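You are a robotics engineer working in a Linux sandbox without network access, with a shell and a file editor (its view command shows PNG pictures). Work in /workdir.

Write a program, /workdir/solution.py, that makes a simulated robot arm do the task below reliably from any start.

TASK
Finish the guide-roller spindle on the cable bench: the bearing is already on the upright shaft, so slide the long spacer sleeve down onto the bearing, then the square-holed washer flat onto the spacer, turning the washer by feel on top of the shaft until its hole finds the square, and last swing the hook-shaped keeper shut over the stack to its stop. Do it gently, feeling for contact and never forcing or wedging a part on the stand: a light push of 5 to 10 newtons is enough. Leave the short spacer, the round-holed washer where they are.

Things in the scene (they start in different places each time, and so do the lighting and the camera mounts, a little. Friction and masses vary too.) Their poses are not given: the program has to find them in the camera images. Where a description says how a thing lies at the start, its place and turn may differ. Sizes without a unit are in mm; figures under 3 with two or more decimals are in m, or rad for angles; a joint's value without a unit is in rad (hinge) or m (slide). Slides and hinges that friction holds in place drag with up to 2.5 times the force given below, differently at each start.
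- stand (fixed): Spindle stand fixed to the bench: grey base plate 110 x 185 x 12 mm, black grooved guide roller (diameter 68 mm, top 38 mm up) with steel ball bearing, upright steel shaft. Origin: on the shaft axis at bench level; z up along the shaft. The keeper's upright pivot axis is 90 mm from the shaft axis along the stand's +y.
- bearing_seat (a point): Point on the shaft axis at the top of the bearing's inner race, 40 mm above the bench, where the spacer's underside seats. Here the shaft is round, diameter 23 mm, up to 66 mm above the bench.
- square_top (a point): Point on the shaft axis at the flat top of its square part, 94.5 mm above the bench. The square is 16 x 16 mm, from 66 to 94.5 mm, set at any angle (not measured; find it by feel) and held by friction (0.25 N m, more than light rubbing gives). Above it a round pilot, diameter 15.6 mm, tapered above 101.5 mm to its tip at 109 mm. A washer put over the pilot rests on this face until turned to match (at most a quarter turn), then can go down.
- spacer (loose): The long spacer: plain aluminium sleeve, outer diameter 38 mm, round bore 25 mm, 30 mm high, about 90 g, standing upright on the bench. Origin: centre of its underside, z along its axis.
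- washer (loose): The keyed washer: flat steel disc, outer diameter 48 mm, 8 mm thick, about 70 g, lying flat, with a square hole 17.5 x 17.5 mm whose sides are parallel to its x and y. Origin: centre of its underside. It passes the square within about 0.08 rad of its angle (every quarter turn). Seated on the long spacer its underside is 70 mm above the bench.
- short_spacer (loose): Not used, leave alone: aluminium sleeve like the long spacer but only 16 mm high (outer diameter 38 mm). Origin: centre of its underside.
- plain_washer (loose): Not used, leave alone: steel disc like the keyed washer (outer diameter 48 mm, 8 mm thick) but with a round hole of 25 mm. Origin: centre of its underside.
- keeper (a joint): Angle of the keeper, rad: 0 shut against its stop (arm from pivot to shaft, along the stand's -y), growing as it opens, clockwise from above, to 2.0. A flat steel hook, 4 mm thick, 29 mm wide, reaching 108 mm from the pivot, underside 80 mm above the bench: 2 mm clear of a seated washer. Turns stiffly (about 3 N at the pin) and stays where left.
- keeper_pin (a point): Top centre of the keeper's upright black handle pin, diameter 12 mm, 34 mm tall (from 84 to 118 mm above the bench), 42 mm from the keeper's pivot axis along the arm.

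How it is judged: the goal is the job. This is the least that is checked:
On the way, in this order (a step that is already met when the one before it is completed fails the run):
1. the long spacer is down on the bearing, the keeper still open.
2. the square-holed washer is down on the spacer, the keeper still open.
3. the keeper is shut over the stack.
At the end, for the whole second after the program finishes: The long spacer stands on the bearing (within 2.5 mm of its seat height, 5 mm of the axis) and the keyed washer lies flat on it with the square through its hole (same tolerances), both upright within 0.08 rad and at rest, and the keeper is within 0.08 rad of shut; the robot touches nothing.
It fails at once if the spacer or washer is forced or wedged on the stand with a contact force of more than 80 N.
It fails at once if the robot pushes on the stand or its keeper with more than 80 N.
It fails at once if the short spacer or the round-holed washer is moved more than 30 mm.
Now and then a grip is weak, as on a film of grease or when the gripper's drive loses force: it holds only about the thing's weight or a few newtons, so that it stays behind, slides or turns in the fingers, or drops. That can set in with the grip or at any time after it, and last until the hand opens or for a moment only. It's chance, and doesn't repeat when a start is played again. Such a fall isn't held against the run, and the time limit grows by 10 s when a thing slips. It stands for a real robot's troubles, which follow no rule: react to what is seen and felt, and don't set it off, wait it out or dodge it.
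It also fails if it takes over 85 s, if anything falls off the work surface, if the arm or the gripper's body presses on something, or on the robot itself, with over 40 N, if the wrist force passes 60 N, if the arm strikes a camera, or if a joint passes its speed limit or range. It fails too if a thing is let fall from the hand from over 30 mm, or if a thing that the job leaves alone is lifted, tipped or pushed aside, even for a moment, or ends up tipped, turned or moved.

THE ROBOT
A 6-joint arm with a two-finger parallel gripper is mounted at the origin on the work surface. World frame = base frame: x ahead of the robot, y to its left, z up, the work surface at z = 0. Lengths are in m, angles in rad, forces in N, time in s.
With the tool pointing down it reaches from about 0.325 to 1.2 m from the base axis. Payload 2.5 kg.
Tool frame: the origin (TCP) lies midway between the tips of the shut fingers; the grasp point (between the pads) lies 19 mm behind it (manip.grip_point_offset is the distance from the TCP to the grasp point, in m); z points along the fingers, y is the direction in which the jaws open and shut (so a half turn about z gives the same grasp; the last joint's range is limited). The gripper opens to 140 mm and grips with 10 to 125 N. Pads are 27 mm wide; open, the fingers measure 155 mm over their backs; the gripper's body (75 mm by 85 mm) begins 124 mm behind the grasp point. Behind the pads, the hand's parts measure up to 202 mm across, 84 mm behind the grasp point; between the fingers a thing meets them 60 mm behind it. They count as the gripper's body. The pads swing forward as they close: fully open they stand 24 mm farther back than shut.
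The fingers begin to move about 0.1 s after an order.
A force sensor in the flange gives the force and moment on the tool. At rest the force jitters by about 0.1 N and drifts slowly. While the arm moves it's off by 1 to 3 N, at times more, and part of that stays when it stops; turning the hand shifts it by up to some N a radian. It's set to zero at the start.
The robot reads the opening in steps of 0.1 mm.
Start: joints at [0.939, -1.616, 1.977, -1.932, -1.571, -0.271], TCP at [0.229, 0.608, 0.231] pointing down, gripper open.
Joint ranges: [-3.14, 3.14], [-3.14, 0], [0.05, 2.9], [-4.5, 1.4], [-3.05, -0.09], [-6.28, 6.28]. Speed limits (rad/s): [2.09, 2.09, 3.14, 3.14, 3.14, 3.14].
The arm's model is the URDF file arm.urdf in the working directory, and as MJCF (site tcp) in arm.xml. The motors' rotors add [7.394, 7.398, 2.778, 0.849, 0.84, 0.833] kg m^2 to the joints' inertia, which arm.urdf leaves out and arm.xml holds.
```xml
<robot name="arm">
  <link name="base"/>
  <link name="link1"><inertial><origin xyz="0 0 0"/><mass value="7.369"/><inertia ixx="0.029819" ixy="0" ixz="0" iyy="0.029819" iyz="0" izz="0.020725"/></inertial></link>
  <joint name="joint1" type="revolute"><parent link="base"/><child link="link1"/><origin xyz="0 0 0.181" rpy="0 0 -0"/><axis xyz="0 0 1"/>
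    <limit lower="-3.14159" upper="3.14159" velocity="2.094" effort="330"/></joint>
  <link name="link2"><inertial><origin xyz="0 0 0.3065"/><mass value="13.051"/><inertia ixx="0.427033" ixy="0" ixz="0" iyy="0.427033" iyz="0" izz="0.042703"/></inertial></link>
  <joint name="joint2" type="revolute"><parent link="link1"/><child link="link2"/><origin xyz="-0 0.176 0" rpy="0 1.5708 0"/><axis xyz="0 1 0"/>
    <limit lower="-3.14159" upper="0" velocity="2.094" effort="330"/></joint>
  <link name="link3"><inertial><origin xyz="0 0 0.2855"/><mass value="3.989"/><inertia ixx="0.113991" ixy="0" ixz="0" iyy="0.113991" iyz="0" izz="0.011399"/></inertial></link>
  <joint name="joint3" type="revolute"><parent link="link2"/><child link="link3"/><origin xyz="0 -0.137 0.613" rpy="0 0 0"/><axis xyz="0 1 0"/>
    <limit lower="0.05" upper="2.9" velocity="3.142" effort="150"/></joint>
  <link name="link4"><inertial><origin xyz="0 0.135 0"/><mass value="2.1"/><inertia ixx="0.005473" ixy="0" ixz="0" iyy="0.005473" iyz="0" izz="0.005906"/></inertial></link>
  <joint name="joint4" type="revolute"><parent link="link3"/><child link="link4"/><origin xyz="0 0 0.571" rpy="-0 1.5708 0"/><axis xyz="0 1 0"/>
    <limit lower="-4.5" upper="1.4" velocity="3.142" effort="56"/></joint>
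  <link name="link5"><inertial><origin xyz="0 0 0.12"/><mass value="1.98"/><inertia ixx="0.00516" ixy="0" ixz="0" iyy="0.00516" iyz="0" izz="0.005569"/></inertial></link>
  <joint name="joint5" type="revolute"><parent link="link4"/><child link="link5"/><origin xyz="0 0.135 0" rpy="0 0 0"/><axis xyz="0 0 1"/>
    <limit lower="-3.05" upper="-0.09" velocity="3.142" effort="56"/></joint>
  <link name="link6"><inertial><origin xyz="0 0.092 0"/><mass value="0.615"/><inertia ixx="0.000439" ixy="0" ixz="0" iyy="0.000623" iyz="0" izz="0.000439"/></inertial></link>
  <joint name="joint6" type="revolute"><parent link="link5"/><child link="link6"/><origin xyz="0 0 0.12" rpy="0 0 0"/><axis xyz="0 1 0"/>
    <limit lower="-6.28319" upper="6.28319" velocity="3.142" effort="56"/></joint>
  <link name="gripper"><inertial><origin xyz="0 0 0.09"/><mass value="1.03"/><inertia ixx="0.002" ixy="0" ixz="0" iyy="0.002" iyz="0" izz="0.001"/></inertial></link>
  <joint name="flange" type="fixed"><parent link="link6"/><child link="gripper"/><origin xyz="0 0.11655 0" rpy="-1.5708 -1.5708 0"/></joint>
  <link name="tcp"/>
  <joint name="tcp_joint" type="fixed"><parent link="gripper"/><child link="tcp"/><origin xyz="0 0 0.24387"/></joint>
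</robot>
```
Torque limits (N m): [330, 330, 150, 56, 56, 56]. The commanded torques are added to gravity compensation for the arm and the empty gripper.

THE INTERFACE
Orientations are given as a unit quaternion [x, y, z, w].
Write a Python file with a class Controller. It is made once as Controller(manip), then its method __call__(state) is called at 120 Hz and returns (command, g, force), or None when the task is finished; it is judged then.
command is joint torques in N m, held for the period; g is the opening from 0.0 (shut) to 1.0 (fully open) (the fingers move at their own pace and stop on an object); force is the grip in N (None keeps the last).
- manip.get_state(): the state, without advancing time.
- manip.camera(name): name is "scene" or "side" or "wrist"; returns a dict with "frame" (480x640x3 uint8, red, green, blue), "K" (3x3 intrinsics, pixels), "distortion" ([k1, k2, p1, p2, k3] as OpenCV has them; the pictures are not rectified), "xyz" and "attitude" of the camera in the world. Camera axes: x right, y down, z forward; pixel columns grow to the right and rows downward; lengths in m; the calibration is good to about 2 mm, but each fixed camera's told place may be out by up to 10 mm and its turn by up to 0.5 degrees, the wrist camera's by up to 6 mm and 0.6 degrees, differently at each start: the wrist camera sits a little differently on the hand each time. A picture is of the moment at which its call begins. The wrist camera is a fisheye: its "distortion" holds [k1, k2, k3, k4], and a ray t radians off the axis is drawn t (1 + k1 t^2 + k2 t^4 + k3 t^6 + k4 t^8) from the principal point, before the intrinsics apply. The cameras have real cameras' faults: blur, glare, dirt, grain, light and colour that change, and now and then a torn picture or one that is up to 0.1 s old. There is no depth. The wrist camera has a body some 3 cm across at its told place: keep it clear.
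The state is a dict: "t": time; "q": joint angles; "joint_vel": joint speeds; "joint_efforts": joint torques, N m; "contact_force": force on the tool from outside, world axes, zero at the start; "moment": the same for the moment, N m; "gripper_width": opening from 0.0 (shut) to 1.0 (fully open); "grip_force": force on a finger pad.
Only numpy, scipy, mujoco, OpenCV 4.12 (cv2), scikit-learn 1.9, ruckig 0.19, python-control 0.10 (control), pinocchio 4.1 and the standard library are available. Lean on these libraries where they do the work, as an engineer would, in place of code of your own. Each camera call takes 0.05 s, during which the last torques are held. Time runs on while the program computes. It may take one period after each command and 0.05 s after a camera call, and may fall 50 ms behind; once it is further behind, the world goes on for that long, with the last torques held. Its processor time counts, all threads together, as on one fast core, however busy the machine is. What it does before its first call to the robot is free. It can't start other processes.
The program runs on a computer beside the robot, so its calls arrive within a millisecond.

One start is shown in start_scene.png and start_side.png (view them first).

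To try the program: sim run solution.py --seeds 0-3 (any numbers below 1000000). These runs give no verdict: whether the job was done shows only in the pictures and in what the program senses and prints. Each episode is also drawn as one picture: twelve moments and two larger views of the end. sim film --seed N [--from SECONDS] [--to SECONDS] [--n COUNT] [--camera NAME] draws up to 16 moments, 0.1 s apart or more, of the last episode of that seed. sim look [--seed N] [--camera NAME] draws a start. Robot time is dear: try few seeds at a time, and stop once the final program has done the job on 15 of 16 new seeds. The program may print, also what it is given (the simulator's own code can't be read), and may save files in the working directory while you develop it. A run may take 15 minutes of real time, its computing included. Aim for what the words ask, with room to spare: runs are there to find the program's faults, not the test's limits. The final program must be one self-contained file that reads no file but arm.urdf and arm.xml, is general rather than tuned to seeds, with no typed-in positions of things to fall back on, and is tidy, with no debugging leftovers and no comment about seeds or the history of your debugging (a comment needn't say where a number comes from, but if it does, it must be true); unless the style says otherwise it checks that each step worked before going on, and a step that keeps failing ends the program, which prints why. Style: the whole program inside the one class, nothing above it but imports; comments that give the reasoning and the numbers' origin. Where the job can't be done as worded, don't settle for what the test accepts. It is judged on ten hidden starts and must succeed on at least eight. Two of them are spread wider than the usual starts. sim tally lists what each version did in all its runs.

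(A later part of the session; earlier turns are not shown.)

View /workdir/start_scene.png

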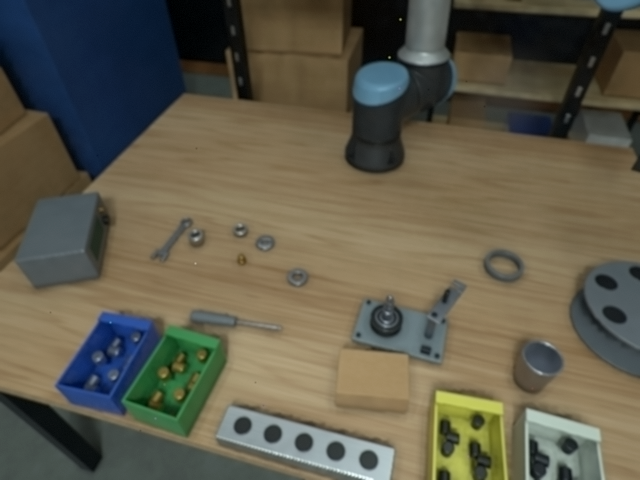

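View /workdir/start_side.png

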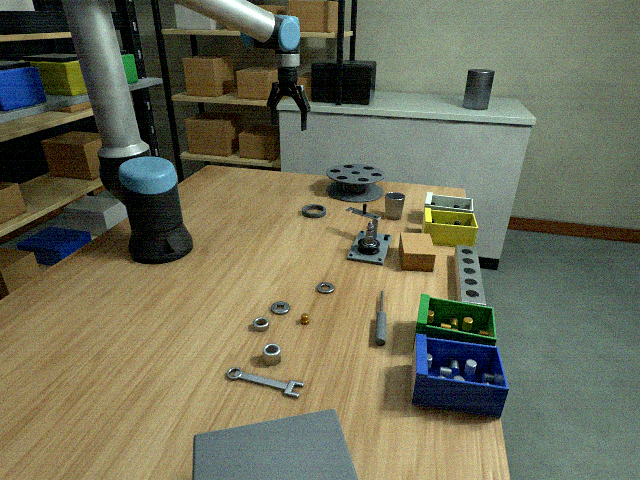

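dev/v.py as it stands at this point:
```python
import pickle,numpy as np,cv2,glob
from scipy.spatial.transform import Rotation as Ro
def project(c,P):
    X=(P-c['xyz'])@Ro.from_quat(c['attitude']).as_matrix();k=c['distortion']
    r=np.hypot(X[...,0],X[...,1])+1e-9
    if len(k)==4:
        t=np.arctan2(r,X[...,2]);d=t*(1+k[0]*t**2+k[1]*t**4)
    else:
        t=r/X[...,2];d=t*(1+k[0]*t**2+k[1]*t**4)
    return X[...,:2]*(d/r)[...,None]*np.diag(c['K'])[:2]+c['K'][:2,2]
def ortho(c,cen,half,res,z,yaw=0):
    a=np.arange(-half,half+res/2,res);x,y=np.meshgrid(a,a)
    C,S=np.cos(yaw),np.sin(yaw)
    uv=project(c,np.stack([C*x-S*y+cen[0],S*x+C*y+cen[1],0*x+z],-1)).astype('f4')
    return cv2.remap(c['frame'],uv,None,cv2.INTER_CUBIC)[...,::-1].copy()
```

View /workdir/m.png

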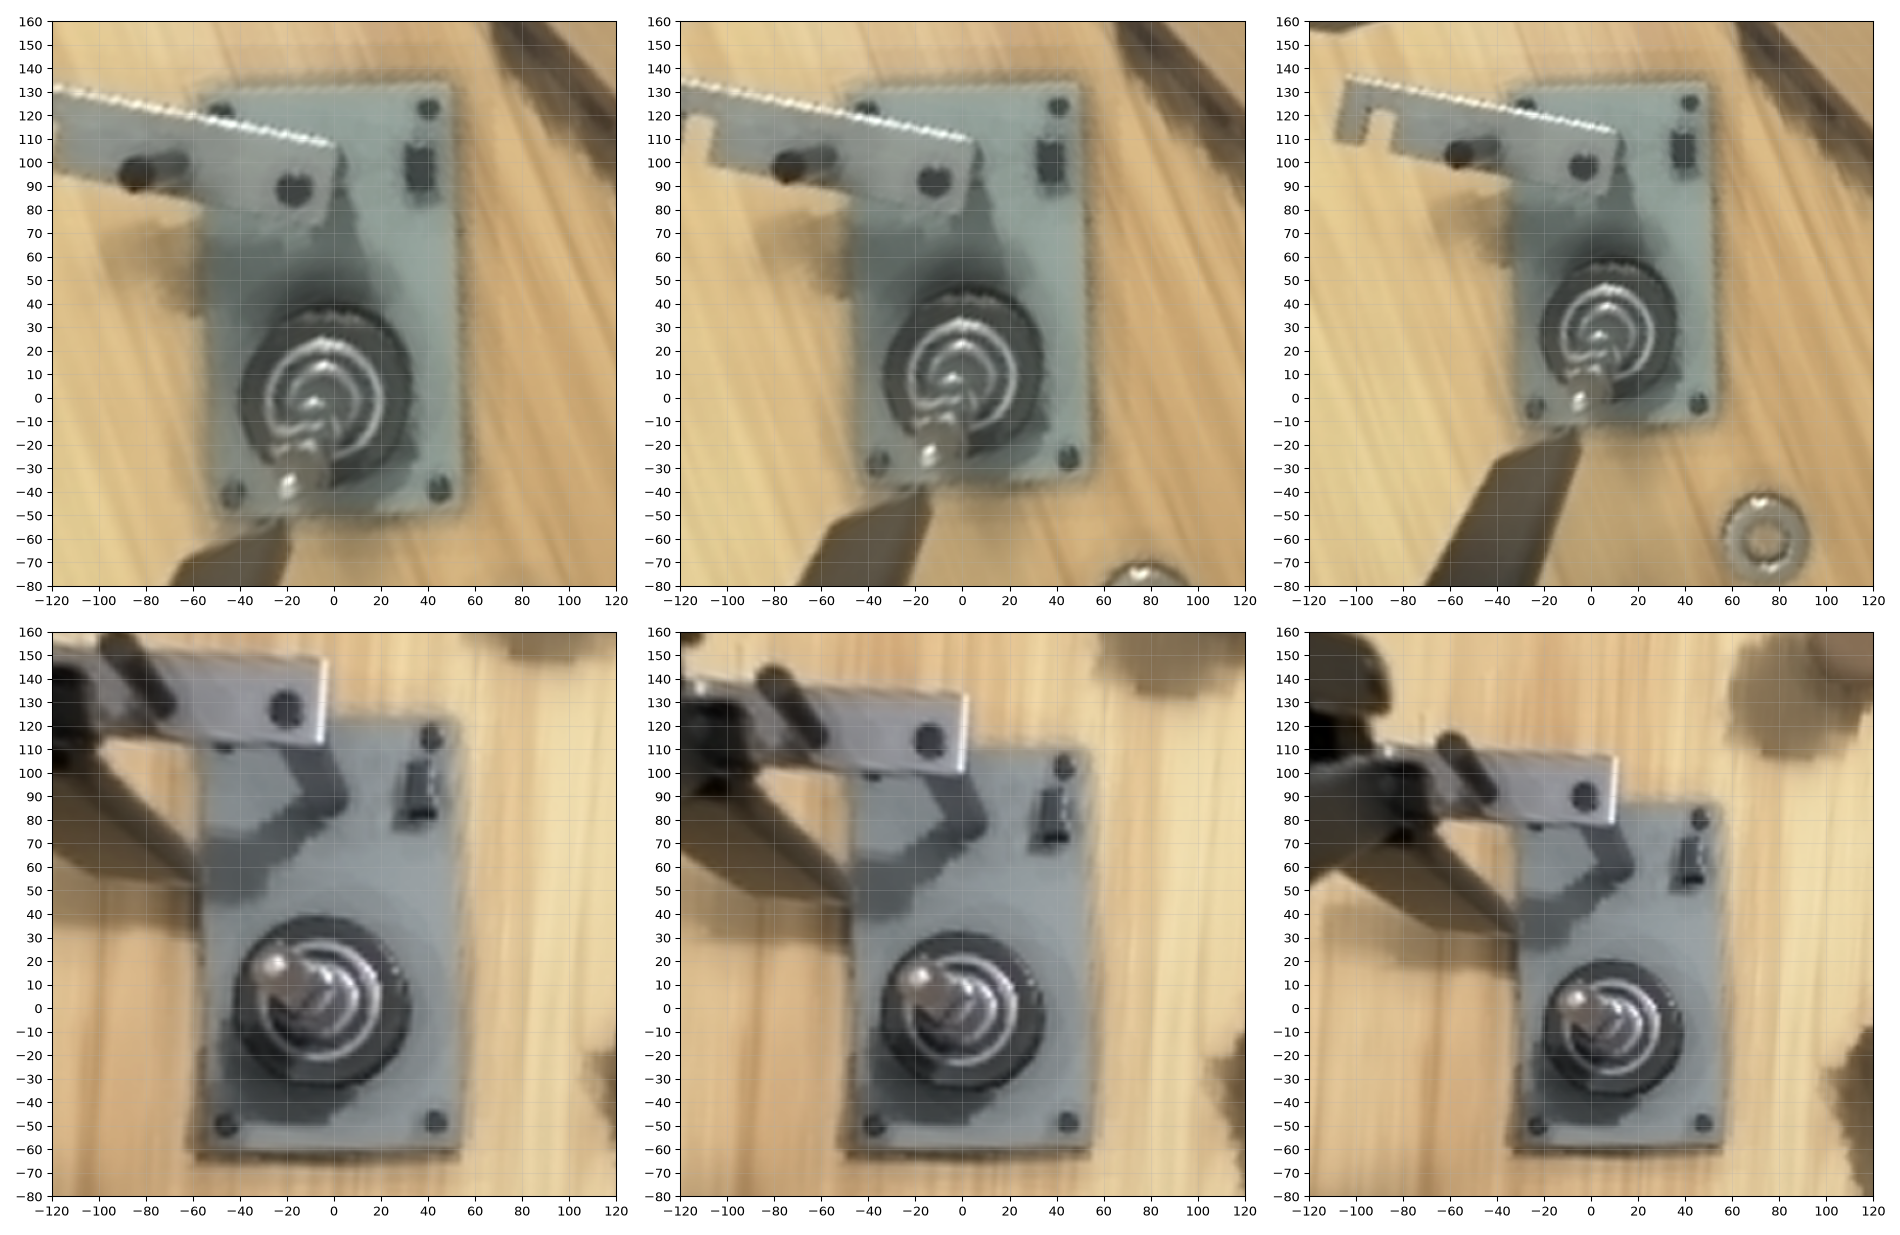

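```bash
cd /workdir; cat > dev/p2.py <<'E'
import pickle
class Controller:
    def __init__(s,manip):
        p=[dict(manip.camera(n),name=n) for k in range(3) for n in ['scene','side']]
        i=p[0]['xyz'][0]*1e5;print(int(i))
        pickle.dump((p,0),open('data/b_%d.pkl'%i,'wb'))
    def __call__(s,st): return None
E
sim run dev/p2.py --seeds 4-15 | grep -E "^seed|^ +[0-9]+$" | paste - - | head -12
cat >> dev/v.py <<'E'
def circle(r,z,c=(0,0),step=.002):
    a=np.linspace(0,2*np.pi,max(12,int(2*np.pi*r/step)),endpoint=False)
    return np.c_[c[0]+r*np.cos(a),c[1]+r*np.sin(a),0*a+z,a]
def box(x0,x1,y0,y1,z):
    xs=np.arange(x0+.002,x1,.002);ys=np.arange(y0+.002,y1,.002)
    return np.array([(x,y,z,np.pi/2) for x in xs for y in (y0,y1)]+[(x,y,z,0) for y in ys for x in (x0,x1)])
def field(c,cen,n,res,z,blur,eps):
    im=np.log(ortho(c,cen,n*res,res,z).astype('f4')+20)
    im=cv2.GaussianBlur(im,(0,0),blur/res)
    im=np.dstack([im.mean(2),1.5*(im[...,0]-im[...,2])])
    gx=cv2.Scharr(im,-1,1,0)/32/res*.001;gy=cv2.Scharr(im,-1,0,1)/32/res*.001
    return np.dstack([(gx*gx-gy*gy).sum(2),2*(gx*gy).sum(2)])/((gx*gx+gy*gy).sum(2)+eps**2)[...,None]
def match(c,model,cen,half,res,yaws=(0,),blur=.002,eps=.02):
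    m=int(np.hypot(model[:,0],model[:,1]).max()/res)+2;n=int(half/res)
    S=np.zeros((len(yaws),2*n+1,2*n+1),'f4')
    for z in np.unique(model[:,2]):
        F=field(c,cen,n+m,res,z,blur,eps).astype('f4');L=model[model[:,2]==z]
        for k,y in enumerate(yaws):
            p=(L[:,0]+1j*L[:,1])*np.exp(1j*y)/res;T=np.zeros((2*m+1,2*m+1,2),'f4');a=2*(L[:,3]+y)
            np.add.at(T,(np.rint(p.imag).astype(int)+m,np.rint(p.real).astype(int)+m),np.c_[np.cos(a),np.sin(a)])
            S[k]+=cv2.matchTemplate(F,T,cv2.TM_CCORR)
    return S/len(model)
def peaks(S,cen,res,k,sep):
    B=S.max(0);A=S.argmax(0);n=B.shape[0]//2;o=[]
    for _ in range(k):
        _,v,_,(i,j)=cv2.minMaxLoc(B);o.append((v,cen[0]+(i-n)*res,cen[1]+(j-n)*res,A[j,i]));cv2.circle(B,(i,j),int(sep/res),-1,-1)
    return np.array(o)
STAND=np.vstack([box(-.055,.055,-.06,.125,.012),circle(.034,.038,step=.001)]+[circle(.005,.012,(x,y)) for x in (-.045,.045) for y in (-.05,.115)])
E
cat > dev/an3.py <<'E'
from v import *
import time
np.set_printoptions(precision=3,suppress=True,linewidth=200);cv2.setNumThreads(1)
R=[]
for f in sorted(glob.glob('data/[ab]_*')):
    p,_=pickle.load(open(f,'rb'));cen=(.6,0)
    V=[dict(p[k],frame=np.median([p[i]['frame'] for i in (k,k+2,k+4)],0).astype('u1')) for k in (0,1)]
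    im=ortho(V[0],cen,.6,.003,.012)
    for v,col in zip(V,[(0,0,255),(255,0,0)]):
        t=time.time();P=peaks(match(v,STAND,cen,.6,.005,np.arange(0,6.28,.1),.003,.01),cen,.005,3,.12);t=time.time()-t
        print(f,v['name'],P[0],P[1:,0],'%.2f'%t,end=' ')
        px=lambda q:(int(q[1]/.003),int((q[2]+.6)/.003))
        cv2.circle(im,px(P[0]),14,col,1)
        S=np.vstack([match(v,m,cen,.6,.003,eps=.015) for m in (circle(.024,.008),circle(.019,.016),circle(.019,.03))])
        P=peaks(S,cen,.003,6,.04);print(P[:,0])
        for q in P:cv2.circle(im,px(q),3,col,-1)
    R.append(im)
R.append(im*0)
cv2.imwrite('m.png',np.vstack([np.hstack(R[i:i+5]) for i in (0,5,10)]))
E
python dev/an3.py
```

View /workdir/m.png

```text
seed 4: ran (1.6 s)	    116533
seed 5: ran (1.6 s)	    115787
seed 6: ran (1.6 s)	    115224
seed 7: ran (1.6 s)	    114281
seed 8: ran (1.6 s)	    118524
seed 9: ran (1.6 s)	    115473
seed 10: ran (1.6 s)	    115274
seed 11: ran (1.6 s)	    114364
seed 12: ran (1.6 s)	    115541
seed 13: ran (1.6 s)	    117188
seed 14: ran (1.6 s)	    116726
seed 15: ran (1.6 s)	    115026
data/a_116766.pkl scene [ 0.554  0.55   0.025 59.   ] [0.492 0.485] 0.66 [0.915 0.913 0.907 0.889 0.888 0.877]
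data/a_116766.pkl side [ 0.576  0.555  0.02  60.   ] [0.47  0.442] 0.57 [0.93  0.927 0.914 0.903 0.801 0.775]
data/a_116819.pkl scene [0.575 0.58  0.155 1.   ] [0.496 0.469] 0.58 [0.953 0.946 0.924 0.916 0.916 0.907]
data/a_116819.pkl side [0.56  0.575 0.145 1.   ] [0.492 0.476] 0.54 [0.941 0.941 0.929 0.928 0.928 0.904]
data/b_114281.pkl scene [ 0.576  0.52   0.305 61.   ] [0.498 0.477] 0.53 [0.9   0.898 0.883 0.88  0.872 0.831]
data/b_114281.pkl side [ 0.57   0.52   0.305 61.   ] [0.481 0.414] 0.54 [0.941 0.937 0.918 0.914 0.898 0.895]
data/b_114364.pkl scene [ 0.538  0.6    0.12  60.   ] [0.511 0.498] 0.56 [0.951 0.946 0.94  0.928 0.921 0.907]
data/b_114364.pkl side [ 0.659  0.59   0.14  59.   ] [0.461 0.419] 0.59 [0.948 0.942 0.941 0.921 0.899 0.896]
data/b_115026.pkl scene [ 0.576  0.545  0.265 59.   ] [0.484 0.464] 0.59 [0.919 0.916 0.912 0.906 0.905 0.905]
data/b_115026.pkl side [ 0.551  0.54   0.265 59.   ] [0.439 0.388] 0.62 [0.925 0.909 0.899 0.888 0.786 0.754]
data/b_115224.pkl scene [ 0.551  0.635  0.02  62.   ] [0.472 0.441] 0.58 [0.933 0.932 0.931 0.923 0.922 0.91 ]
data/b_115224.pkl side [ 0.674  0.635  0.025 62.   ] [0.488 0.444] 0.55 [0.957 0.957 0.951 0.937 0.936 0.93 ]
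data/b_115274.pkl scene [ 0.554  0.58   0.16  60.   ] [0.501 0.486] 0.56 [0.913 0.91  0.903 0.9   0.897 0.854]
data/b_115274.pkl side [ 0.527  0.57   0.18  60.   ] [0.437 0.403] 0.53 [0.937 0.936 0.93  0.886 0.882 0.87 ]
data/b_115473.pkl scene [0.566 0.6   0.135 2.   ] [0.483 0.477] 0.53 [0.928 0.925 0.913 0.91  0.89  0.791]
data/b_115473.pkl side [0.574 0.595 0.135 2.   ] [0.437 0.437] 0.54 [0.91  0.909 0.904 0.902 0.891 0.881]
data/b_115541.pkl scene [ 0.599  0.56   0.175 60.   ] [0.495 0.48 ] 0.55 [0.915 0.912 0.897 0.897 0.886 0.88 ]
data/b_115541.pkl side [ 0.593  0.54   0.18  61.   ] [0.484 0.451] 0.58 [0.957 0.948 0.943 0.938 0.93  0.924]
data/b_115787.pkl scene [ 0.593  0.615  0.215 61.   ] [0.516 0.473] 0.56 [0.924 0.922 0.92  0.915 0.909 0.826]
data/b_115787.pkl side [ 0.443  0.84  -0.285 48.   ] [0.415 0.414] 0.59 [0.883 0.848 0.838 0.822 0.808 0.688]
data/b_116533.pkl scene [ 0.501  0.585  0.13  59.   ] [0.484 0.473] 0.55 [0.936 0.928 0.917 0.916 0.907 0.891]
data/b_116533.pkl side [ 0.562  0.59   0.13  60.   ] [0.416 0.411] 0.52 [0.937 0.929 0.929 0.914 0.902 0.9  ]
data/b_116726.pkl scene [0.604 0.53  0.115 3.   ] [0.491 0.486] 0.51 [0.907 0.906 0.897 0.881 0.853 0.849]
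data/b_116726.pkl side [0.659 0.53  0.09  3.   ] [0.484 0.447] 0.52 [0.91  0.897 0.894 0.892 0.874 0.87 ]
data/b_117188.pkl scene [ 0.624  0.59   0.17  61.   ] [0.477 0.471] 0.53 [0.924 0.918 0.909 0.906 0.904 0.815]
data/b_117188.pkl side [ 0.579  0.585  0.175 61.   ] [0.46  0.441] 0.55 [0.961 0.953 0.947 0.94  0.939 0.937]
data/b_118524.pkl scene [0.597 0.55  0.11  3.   ] [0.518 0.468] 0.55 [0.951 0.951 0.898 0.895 0.878 0.868]
data/b_118524.pkl side [0.671 0.52  0.095 2.   ] [0.468 0.415] 0.58 [0.955 0.932 0.927 0.907 0.9   0.892]
```

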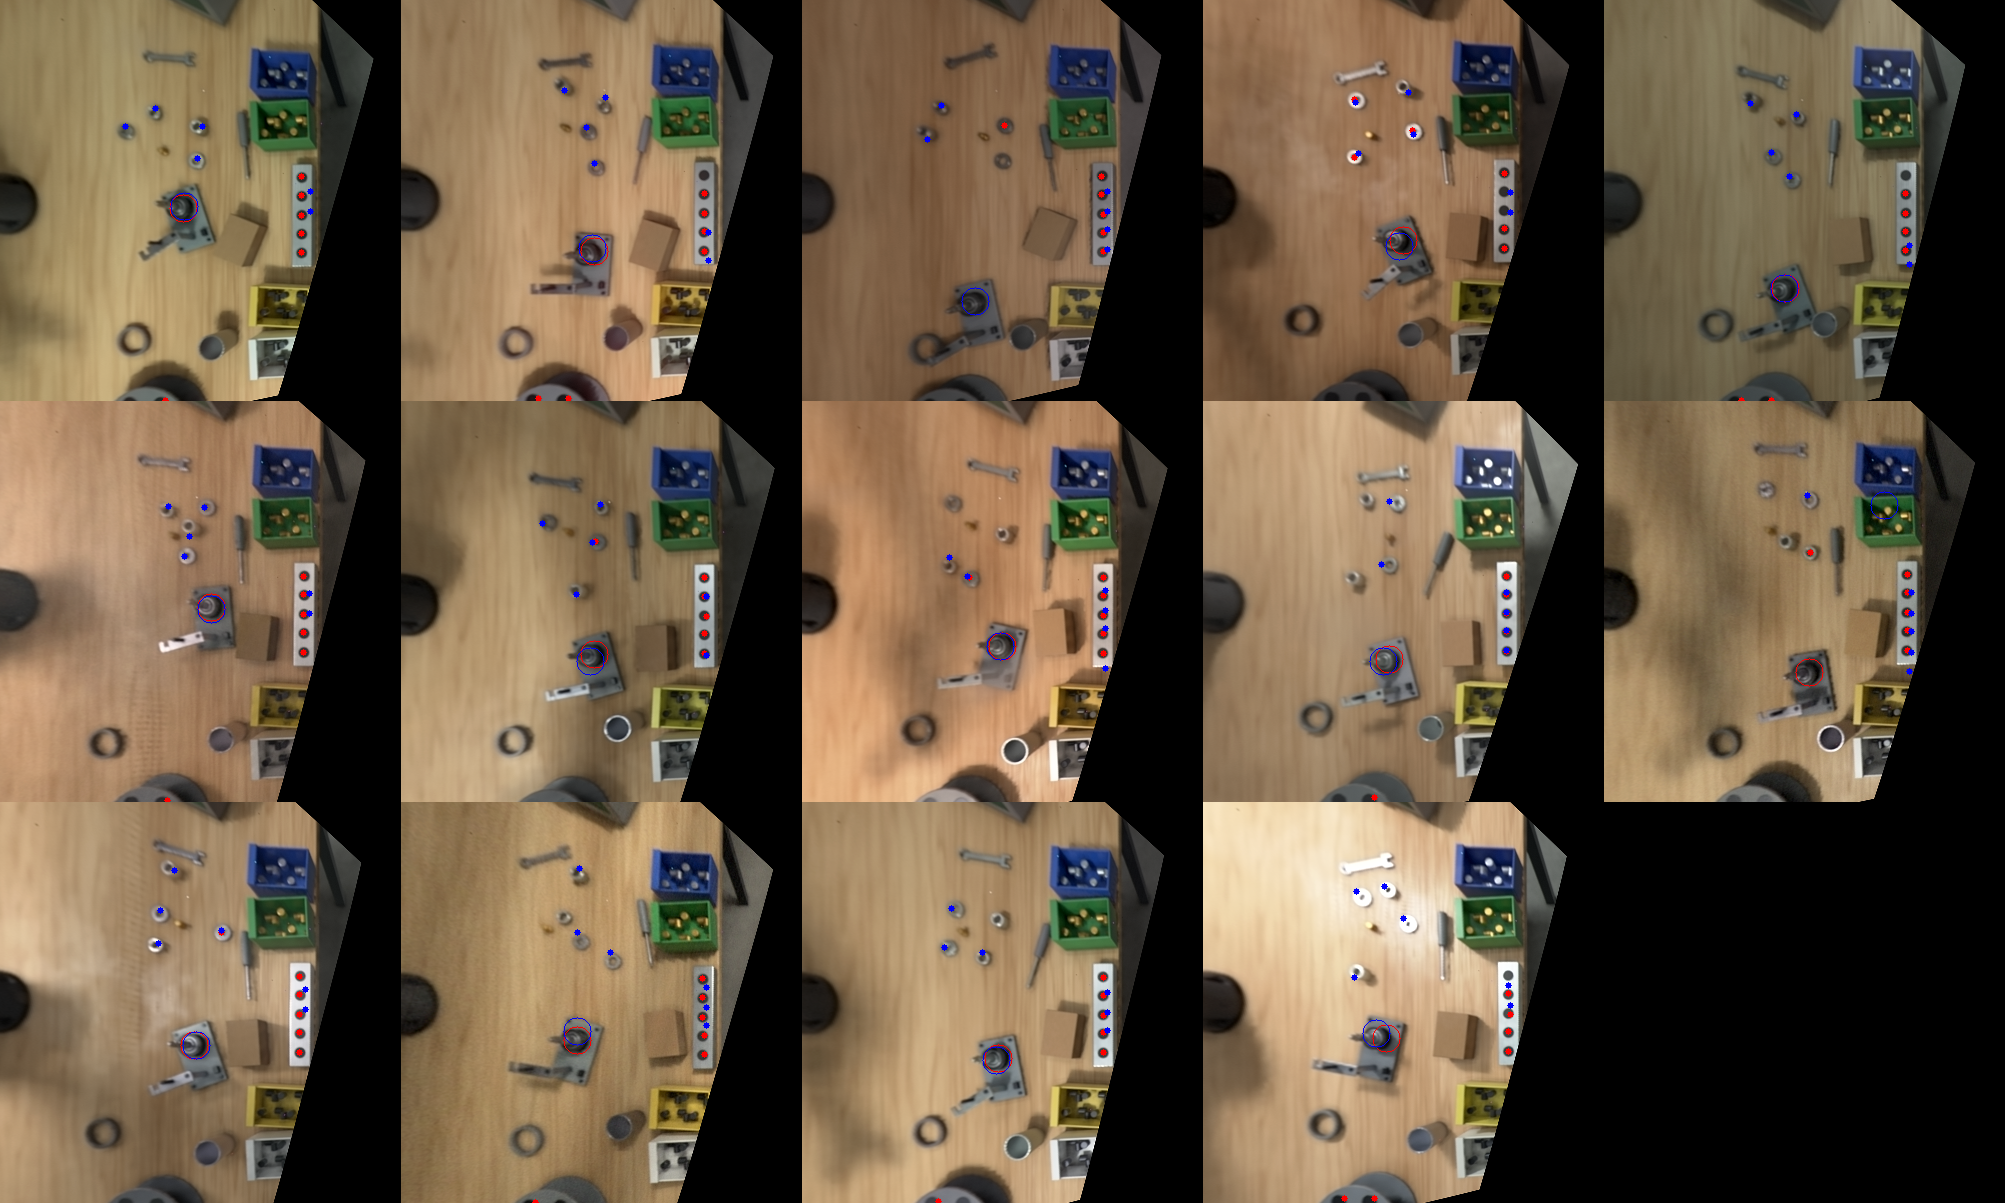

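```bash
cd /workdir; cat > solution.py <<'E'
import cv2
import mujoco
import numpy as np
import ruckig
from scipy import ndimage, optimize
from scipy.spatial.transform import Rotation


class Controller:
    """Stacks the long spacer and the keyed washer on the spindle, then shuts the keeper.

    The fixed cameras say roughly where things are and the wrist camera measures them. The fits
    (about 1 mm of play) are then made by feel, with the hand held by springs of limited force.
    The job is one generator that yields once per control period. The hand always points down,
    so a pose is (x, y, z, yaw) of the TCP. Units are m, rad, N and s.
    """

    class Failure(Exception):
        """A step cannot be completed; the program ends and prints why."""

    class Slip(Exception):
        """The fingers have lost the part they were holding."""

    # Sizes from the task description. A ring is (outer radius, height, height of its seat).
    RINGS = {"spacer": (0.019, 0.030, 0.040), "washer": (0.024, 0.008, 0.070)}
    BORE_RADIUS, HOLE_HALF, SHORT_HEIGHT = 0.0125, 0.00875, 0.016
    PLATE_TOP, ROLLER_TOP, ROLLER_RADIUS = 0.012, 0.038, 0.034
    SQUARE_TOP, SHAFT_TIP = 0.0945, 0.109
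    PIVOT_OFFSET, PIN_ARM, PIN_DIAMETER, KEEPER_TOP = 0.090, 0.042, 0.012, 0.084
    STROKE, PERIOD = 0.140, 1 / 120

    # The keeper's pin (118 mm) is the tallest part of the stand; travel 12 mm above it. Fully
    # open fingers stand 24 mm back, so pictures can be taken from 20 mm lower.
    CLEAR_Z, VIEW_Z = 0.130, 0.110
    # Height of the TCP above a held ring's underside. The spacer is held by its upper 20 mm, which
    # keeps the tips off the roller; the thin washer is held as low as the bench allows.
    GRIP_Z = {"spacer": 0.010, "washer": 0.0}
    GRIP_FORCE = 50.0
    PUSH = 6.0  # within the 5 to 10 N that the task asks for
    # Viscous joint friction (N m s/rad), read off torque against speed in free moves. Those showed
    # no dry friction, so the force of the virtual springs is the force on the work.
    JOINT_DRAG = np.array([5.0, 5.0, 1.5, 0.55, 0.55, 0.55])

    def __init__(self, manip):
        cv2.setNumThreads(1)
        self.manip = manip
        self.model = mujoco.MjModel.from_xml_path("arm.xml")
        self.model.opt.gravity[:] = 0  # the robot compensates gravity itself
        self.data = mujoco.MjData(self.model)
        self.build_outlines()
        self.mount_error = np.zeros(3)  # true minus told place of the wrist camera, tool axes
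        self.shaft = self.stand_yaw = self.keeper_angle = None
        self.places = {}  # where the four rings lie on the bench
        self.opening, self.grip_force, self.held_width = self.STROKE, self.GRIP_FORCE, None
        self.coasting = False
        self.target = np.zeros(4)
        self.sense(manip.get_state())
        self.hold()
        self.job = self.assemble()

    def __call__(self, state):
        self.sense(state)
        try:
            # Fingers that close 3 mm past a ring's diameter no longer have it.
            if self.held_width and self.width < self.held_width - 0.003:
                self.held_width = None
                self.job.throw(self.Slip())
            else:
                next(self.job)
        except StopIteration:
            return None
        except self.Failure as reason:
            print(f"Giving up at {self.time:.1f} s: {reason}")
            return None
        return self.torques(), self.opening / self.STROKE, self.grip_force

    # ---------------------------------------------------------------- the job

    def assemble(self):
        stand_guesses, ring_guesses = yield from self.survey_bench()
        yield from self.measure_stand(stand_guesses)
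        yield from self.identify_rings(ring_guesses)

    # ---------------------------------------------------------------- finding things

    def survey_bench(self):
        """Likely stand poses and ring places within reach, best first, from the fixed cameras."""
        centre, half, yaws = np.array([0.65, 0.0]), 0.6, np.arange(-np.pi, np.pi, 0.1)
        stand = rings = 0
        for name in ("scene", "side"):
            view = yield from self.photograph(name)
            # Each camera may be out by 10 mm and 0.5 degrees, so scores are spread by 15 mm
            # before the two are added.
            scores = self.match(view, self.stand_outline, centre, half, 0.005, yaws, 0.003)
            stand = stand + ndimage.maximum_filter(scores, (1, 7, 7)) + 0.1 * scores
            scores = self.ring_scores(view, centre, half, 0.003)
            rings = rings + ndimage.maximum_filter(scores, (1, 11, 11)) + 0.1 * scores
        return ([(xy, yaws[k]) for _, xy, k in self.peaks(stand, centre, 0.005, 3, 0.1)],
                np.array([xy for _, xy, _ in self.peaks(rings, centre, 0.003, 6, 0.05)]))

    def measure_stand(self, guesses):
        """Measure the stand and, in doing so, the wrist camera's mounting error.

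        Seen from straight above in two pictures half a turn apart, the mounting error shifts the
        shaft by equal and opposite amounts: the mean is the shaft, half the difference the error.
        """
        for xy, yaw in guesses:
            hand_yaw = self.wrap(yaw + np.pi / 2)  # keeps the fingers from hiding the keeper
            first = yield from self.look_at(xy, hand_yaw)
            yaws = yaw + np.add.outer([0, np.pi], np.arange(-0.2, 0.21, 0.025)).ravel()
            score, xy, yaw = self.locate(first, self.stand_outline, xy, 0.08, 0.002, yaws)
            if score > 0.45:
                break
        else:
            raise self.Failure("the stand was not found")
        second = yield from self.look_at(xy, hand_yaw - np.copysign(np.pi, hand_yaw))
        fits = []
        for view in (first, second):
            _, near, _ = self.locate(view, self.stand_outline, xy, 0.025, 0.001, [yaw])
            fits.append(self.refine(view, self.stand_outline, near, yaw))
        x, y, self.stand_yaw, scale = np.mean(fits, axis=0)
        self.shaft = np.array([x, y])
        # A plate that looks too big is nearer to the camera than told.
        rise = (first["xyz"][2] - self.PLATE_TOP) * (1 / scale - 1)
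        error = np.append(self.shaft - fits[0][:2], rise)
        self.mount_error = first["hand"].T @ error
        first["xyz"] = first["xyz"] + error
        self.keeper_angle = self.read_keeper(first)

    def read_keeper(self, view):
        """The keeper's angle in a wrist picture."""
        yaws = self.stand_yaw - np.arange(-0.1, 2.1, 0.02)
        score, _, yaw = self.locate(view, self.keeper_outline, self.pivot(), 0.002, 0.001, yaws)
        return self.stand_yaw - yaw

    def pivot(self):
        return self.shaft + self.PIVOT_OFFSET * self.unit(self.stand_yaw + np.pi / 2)

    def identify_rings(self, guesses):
        yield

    def look_at(self, xy, yaw=None):
        """Take a wrist picture from straight above xy, where an upright ring's edges are concentric."""
        yaw = self.target[3] if yaw is None else yaw
        self.opening = self.STROKE
        # The camera's told place is 85 mm along the tool's x and 15 mm against its y.
        offset = self.attitude(yaw) @ (np.array([0.085, -0.015, 0]) + self.mount_error)
        yield from self.move(xy - offset[:2], self.VIEW_Z, yaw)
        yield from self.wait(0.12)  # a picture may be 0.1 s old
        return (yield from self.photograph("wrist"))

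    def photograph(self, name):
        """The median of three frames, which drops a torn one and some of the grain.

        The last torques are held during camera calls and long sums. The arm is at rest, so zero
        torque keeps it there, whereas a held feedback torque would drive it off.
        """
        self.coasting = True
        yield
        shots = [self.manip.camera(name) for _ in range(3)]
        self.coasting = False
        a, b, c = (shot["frame"] for shot in shots)
        frame = np.maximum(np.minimum(a, b), np.minimum(np.maximum(a, b), c))
        # In logarithms an edge is as strong in shade as in light. Red minus blue parts grey metal
        # from wood even where both are equally bright.
        logs = np.log(frame.astype(np.float32) + 20)
        view = dict(shots[1], frame=frame, hand=self.rotation,
                    image=np.dstack([logs.mean(axis=2), 1.5 * (logs[..., 0] - logs[..., 2])]))
        if name == "wrist":
            view["xyz"] = view["xyz"] + self.rotation @ self.mount_error
        return view

    # ---------------------------------------------------------------- image processing

    def build_outlines(self):
        """Outlines are rows of (x, y, z, direction of the edge's normal), about 2 mm apart."""
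        def circle(radius, z, x=0.0, y=0.0):
            a = np.linspace(0, 2 * np.pi, 4 * int(radius / 0.00125), endpoint=False)
            return np.c_[x + radius * np.cos(a), y + radius * np.sin(a), np.full_like(a, z), a]

        def box(x0, x1, y0, y1, z):
            xs, ys = (np.linspace(a, b, int((b - a) / 0.002))[1:-1] for a, b in ((x0, x1), (y0, y1)))
            return np.array([(x, y, z, np.pi / 2) for x in xs for y in (y0, y1)]
                            + [(x, y, z, 0.0) for y in ys for x in (x0, x1)])

        # Where the plate and its bolts lie about the shaft, and the keeper's arm about its pivot,
        # was measured in rectified wrist pictures. The other sizes are the task's.
        bolts = [circle(0.005, self.PLATE_TOP, x, y) for x in (-0.045, 0.045) for y in (-0.05, 0.115)]
        self.stand_outline = np.vstack([box(-0.055, 0.055, -0.060, 0.125, self.PLATE_TOP),
                                        circle(self.ROLLER_RADIUS, self.ROLLER_TOP), *bolts])
        self.keeper_outline = box(-0.017, 0.012, -0.108, 0.012, self.KEEPER_TOP)
        self.rims = {name: circle(radius, height) for name, (radius, height, _) in self.RINGS.items()}
        self.bores = {name: circle(self.BORE_RADIUS, ring[1]) for name, ring in self.RINGS.items()}
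        half = self.HOLE_HALF
        self.square_hole = box(-half, half, -half, half, self.RINGS["washer"][1])

    @staticmethod
    def sample(view, points):
        """The picture's values at a 2-D array of world points."""
        rays = (points - view["xyz"]) @ Rotation.from_quat(view["attitude"]).as_matrix()
        off_axis = np.hypot(rays[..., 0], rays[..., 1]) + 1e-9
        # Both lens models are radial with two terms here. Written out, because OpenCV's projection
        # also builds a Jacobian for every point, which costs too much robot time.
        k = view["distortion"]
        t = np.arctan2(off_axis, rays[..., 2]) if len(k) == 4 else off_axis / rays[..., 2]
        gain = t * (1 + t * t * (k[0] + k[1] * t * t)) / off_axis
        pixels = rays[..., :2] * gain[..., None] * np.diag(view["K"])[:2] + view["K"][:2, 2]
        return cv2.remap(view["image"], pixels.astype(np.float32), None, cv2.INTER_CUBIC,
                         borderMode=cv2.BORDER_REPLICATE)

    def rectify(self, view, centre, cells, step, z):
        """The level plane at height z as a map, `cells` cells to each side of centre."""
        x, y = np.meshgrid(*(c + step * np.arange(-cells, cells + 1) for c in centre))
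        return self.sample(view, np.dstack([x, y, np.full_like(x, z)]))

    def match(self, view, outline, centre, half, step, yaws=(0.0,), blur=0.001):
        """Scores [yaw, y, x], at most 1, for how well the picture's edges follow an outline.

        Edge directions are compared as doubled angles, so it does not matter whether the metal is
        brighter or darker than the wood, and straight grain cancels out round a circle.
        """
        reach, cells = int(np.hypot(*outline[:, :2].T).max() / step) + 2, round(half / step)
        scores = np.zeros((len(yaws), 2 * cells + 1, 2 * cells + 1), np.float32)
        faint = 0.06 * step / (blur + 0.001)  # a step of some 15 % in brightness counts half
        for z in np.unique(outline[:, 2]):
            plane = cv2.GaussianBlur(self.rectify(view, centre, cells + reach, step, z), (0, 0), blur / step)
            gy, gx = np.gradient(plane, axis=(0, 1))
            edges = np.dstack([(gx * gx - gy * gy).sum(axis=2), (2 * gx * gy).sum(axis=2)])
            edges /= (gx * gx + gy * gy).sum(axis=2, keepdims=True) + faint ** 2
            for k, yaw in enumerate(yaws):
                layer = self.turned(outline[outline[:, 2] == z], yaw)
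                columns, rows = np.rint(layer[:, :2].T / step).astype(int) + reach
                template = np.zeros((2 * reach + 1, 2 * reach + 1, 2), np.float32)
                np.add.at(template, (rows, columns), self.unit(2 * layer[:, 3]))
                scores[k] += cv2.matchTemplate(edges, template, cv2.TM_CCORR)
        return scores / len(outline)

    @staticmethod
    def peaks(scores, centre, step, count, apart):
        """The best (score, xy, yaw index) of a score array, at least `apart` from each other."""
        best, found = scores.max(axis=0), []
        for _ in range(count):
            _, score, _, cell = cv2.minMaxLoc(best)
            xy = centre + (np.array(cell) - len(best) // 2) * step
            found.append((score, xy, scores[:, cell[1], cell[0]].argmax()))
            cv2.circle(best, cell, int(apart / step), -9, -1)
        return found

    def locate(self, view, outline, centre, half, step, yaws=(0.0,)):
        """The best (score, xy, yaw) of an outline within `half` of centre."""
        score, xy, k = self.peaks(self.match(view, outline, centre, half, step, yaws), centre, step, 1, 0)[0]
        return score, xy, yaws[k]

    def ring_scores(self, view, centre, half, step):
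        """Scores for any of the rings lying on bare wood, unlike sockets or the bolts in the bins."""
        short_rim = self.rims["spacer"] - [0, 0, self.RINGS["spacer"][1] - self.SHORT_HEIGHT, 0]
        scores = np.max([self.match(view, rim, centre, half, step, blur=0.002)
                         for rim in (*self.rims.values(), short_rim)], axis=0)
        warmth = self.rectify(view, centre, round(half / step), step, 0.0)[..., 1]
        # Wood fills most of the map and is warmer in colour than nearly all else on it.
        wood = (warmth > 0.55 * np.percentile(warmth, 70)).astype(np.float32)
        span = np.arange(-int(0.05 / step), int(0.05 / step) + 1) * step
        collar = (abs(np.hypot(*np.meshgrid(span, span)) - 0.042) < 0.008).astype(np.float32)
        return scores * np.minimum(cv2.filter2D(wood, -1, collar / collar.sum()) / 0.7, 1)

    def refine(self, view, outline, xy, yaw=0.0):
        """Fit (x, y, yaw, scale) of an outline to the strongest edges within 3 mm of it."""
        fit, across = np.array([*xy, yaw, 1.0]), np.linspace(-0.003, 0.003, 61)
        for _ in range(3):
            points = self.turned(outline, fit[2])
            arms, normals = points[:, :2] * fit[3], self.unit(points[:, 3])
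            lines = (fit[:2] + arms)[:, None] + across[:, None] * normals[:, None]
            profiles = self.sample(view, np.dstack([lines, np.tile(points[:, 2:3], len(across))]))
            slopes = ndimage.gaussian_filter1d(profiles, 5, axis=1, order=1, mode="nearest")
            shifts = across[(slopes ** 2).sum(axis=2).argmax(axis=1)]
            design = np.c_[normals, arms[:, 0] * normals[:, 1] - arms[:, 1] * normals[:, 0],
                           (arms * normals).sum(axis=1)]
            # The last row pins the yaw where the outline leaves it open, as a circle does.
            design, shifts = np.vstack([design, [0, 0, 0.001, 0]]), np.append(shifts, 0)
            fit += optimize.least_squares(lambda change: (design @ change - shifts) / 0.0005, np.zeros(4),
                                          loss="cauchy", x_scale="jac", ftol=1e-4).x
        return fit

    # ---------------------------------------------------------------- moving the arm

    def sense(self, state):
        self.state, self.time = state, state["t"]
        self.width = state["gripper_width"] * self.STROKE
        self.data.qpos[:], self.data.qvel[:] = state["q"], state["joint_vel"]
        mujoco.mj_forward(self.model, self.data)
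        self.rotation = self.data.site_xmat[0].reshape(3, 3).copy()
        yaw = np.arctan2(self.rotation[1, 0], self.rotation[0, 0])
        self.pose = np.append(self.data.site_xpos[0], self.target[3] + self.wrap(yaw - self.target[3]))

    def hold(self):
        """Hold the hand firmly where it is."""
        self.target, self.speed, self.acceleration = self.pose.copy(), np.zeros(4), np.zeros(4)
        self.set_springs()

    def set_springs(self, side=4000.0, side_limit=25.0, twist=150.0, push=None, sink_speed=0.025):
        """Set the stiffness sideways (N/m) and in yaw (N m/rad), and the largest sideways force.

        With `push`, a constant downward force and a damper replace the vertical spring: the hand
        sinks at sink_speed while free and rests on whatever it meets with just that force.
        """
        self.stiffness = np.array([side, side, 0.0 if push else 4000.0, 250.0, 250.0, twist])
        self.side_limit, self.push, self.sink_speed = side_limit, push, sink_speed

    def torques(self):
        """Cartesian impedance about the TCP, with the arm's dynamics fed forward."""
        if self.coasting:
            return np.zeros(6)
        jacobian, rate, mass = np.zeros((3, 6, 6))
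        mujoco.mj_jacSite(self.model, self.data, jacobian[:3], jacobian[3:], 0)
        mujoco.mj_jacDot(self.model, self.data, rate[:3], rate[3:], self.pose[:3], self.model.site_bodyid[0])
        mujoco.mj_fullM(self.model, self.data, mass)
        inverse, joint_speed = np.linalg.inv(jacobian), self.data.qvel

        turn = Rotation.from_matrix(self.attitude(self.target[3]) @ self.rotation.T).as_rotvec()
        wrench = self.stiffness * np.append(self.target[:3] - self.pose[:3], turn)
        wrench[:2] *= self.side_limit / max(np.hypot(*wrench[:2]), self.side_limit)
        wrench[2] = -self.push if self.push else np.clip(wrench[2], -15, 25)

        # sqrt(inertia) sqrt(stiffness) plus its transpose damps every direction about critically.
        values, vectors = np.linalg.eigh(inverse.T @ mass @ inverse)
        damping = 0.85 * (vectors * np.sqrt(values)) @ vectors.T * np.sqrt(self.stiffness)
        damping = damping + damping.T
        if self.push:
            damping[2, :] = damping[:, 2] = 0
            damping[2, 2] = self.push / self.sink_speed
        speed, acceleration = (np.insert(v, 3, [0, 0]) for v in (self.speed, self.acceleration))
        wrench += damping @ (speed - jacobian @ joint_speed)
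        return (jacobian.T @ wrench + mass @ inverse @ (acceleration - rate @ joint_speed)
                + self.data.qfrc_bias + self.JOINT_DRAG * joint_speed)

    def move(self, xy=None, z=None, yaw=None, speed=0.45):
        """Move in a straight line; what is not given stays as it is.

        At 0.45 m/s the base turns at up to 1.2 rad/s, which with 1.7 rad/s of yaw keeps the last
        joint under its 3.14 rad/s.
        """
        goal = self.target.copy()
        for index, value in ((slice(2), xy), (2, z), (3, yaw)):
            if value is not None:
                goal[index] = value
        plan, path = ruckig.InputParameter(4), ruckig.Trajectory(4)
        plan.current_position, plan.current_velocity, plan.target_position = self.target, self.speed, goal
        plan.max_velocity = [speed, speed, speed, 1.7]
        plan.max_acceleration, plan.max_jerk = [1.5, 1.5, 1.5, 8.0], [15.0, 15.0, 15.0, 80.0]
        plan.synchronization = ruckig.Synchronization.Phase
        ruckig.Ruckig(4).calculate(plan, path)
        yield  # the state is stale after a long sum; start from a fresh one
        for t in np.append(np.arange(0, path.duration, self.PERIOD), path.duration):
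            self.target, self.speed, self.acceleration = map(np.array, path.at_time(t))
            yield
        self.speed, self.acceleration = np.zeros(4), np.zeros(4)

    def wait(self, seconds):
        for _ in range(round(seconds / self.PERIOD)):
            yield

    # ---------------------------------------------------------------- geometry

    @staticmethod
    def unit(angle):
        return np.stack([np.cos(angle), np.sin(angle)], axis=-1)

    @staticmethod
    def wrap(angle, period=2 * np.pi):
        return (angle + period / 2) % period - period / 2

    @staticmethod
    def attitude(yaw):
        """The tool's axes when it points down with its x at the given yaw."""
        c, s = np.cos(yaw), np.sin(yaw)
        return np.array([[c, s, 0], [s, -c, 0], [0, 0, -1]])

    @staticmethod
    def turned(outline, yaw):
        c, s = np.cos(yaw), np.sin(yaw)
        return np.c_[outline[:, :2] @ [[c, s], [-s, c]], outline[:, 2], outline[:, 3] + yaw]
E
cat > dev/wrap.py <<'E'

import pickle as _pk
_Base=Controller
class Controller(_Base):
    def __init__(s,manip):
        np.set_printoptions(precision=4,suppress=True,linewidth=200)
        s._v=[];s._l=[];super().__init__(manip)
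    def photograph(s,name):
        v=yield from super().photograph(name)
        s._v.append(dict({k:x for k,x in v.items() if k!='image'},name=name,t=s.time));return v
    def _save(s):
        i=int(s._v[0]['xyz'][0]*1e5)
        _pk.dump(dict(v=s._v,l=np.array(s._l),shaft=s.shaft,yaw=s.stand_yaw,me=s.mount_error,places=s.places),open('data/%s_%d.pkl'%(TAG,i),'wb'));return i
    def __call__(s,st):
        try: r=super().__call__(st)
        except Exception: s._save();raise
        s._l.append(np.r_[st['t'],s.pose,s.target,st['contact_force'],st['moment'],s.width,st['grip_force']])
        if r is None: print('id',s._save(),'shaft',s.shaft,s.stand_yaw,'mount',s.mount_error,'keeper',s.keeper_angle)
        return r
E
cat > dev/x1.py <<'E'
    def identify_rings(s,g):
        print(s.time,g)
        for xy in g[:4]:
            yield from s.look_at(xy)
        if TOUCH:
            yield from s.move(z=.13);yield from s.move(np.array([.35,0.]))
            for w in (.07,.062,.048,.038,.027,.012):
                s.opening=w;yield from s.move(z=.006);yield from s.wait(.3)
                s.set_springs(push=6);yield from s.wait(1);print(w,s.width,s.pose,s.state['contact_force']);s.hold();yield from s.move(z=.008)
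E
(cat solution.py dev/wrap.py dev/x1.py; echo "TAG='c';TOUCH=1") > dev/r.py; sim run dev/r.py --seeds 1
```

```text
seed 1: ran (24.92 s, 2.08 s of it while the program computed)
  peaks (forces smoothed over 0.04 s; joint_speed as a share of its limit): {'wrist_N': 39.35, 'joint_speed': 0.6}
  printed:
    6.0333 [[ 0.605 -0.222]
     [ 0.611 -0.099]
     [ 0.554 -0.135]
     [ 0.452 -0.312]
     [ 0.476 -0.354]
     [ 0.359  0.411]]
    0.07 0.07005600000000001 [ 0.3499  0.0002 -0.0045 -1.2124] [-16.6377   8.2381  21.6543]
    0.062 0.061993999999999994 [ 0.3496  0.0003 -0.0032 -1.2119] [-9.6759  4.2229  3.3976]
    0.048 0.047955 [ 0.3492  0.0006 -0.0016 -1.2118] [-6.3914  4.9481  0.3739]
    0.038 0.037946999999999995 [ 0.349   0.0009 -0.0009 -1.2118] [-14.7659   7.2879  20.1717]
    0.027 0.026965999999999997 [ 0.3487  0.0012 -0.0002 -1.2117] [-7.7631  4.5257  3.2529]
    0.012 0.011954 [ 0.3483  0.0015  0.0001 -1.2117] [-6.4684  4.546   0.528 ]
    id 115416 shaft [0.4276 0.2287] 0.36451308898042933 mount [ 0.0028  0.0045 -0.0026] keeper 1.6400000000000003
seed 1 drawn, picture: /workdir/pics/film_19_1.png
1 run
```

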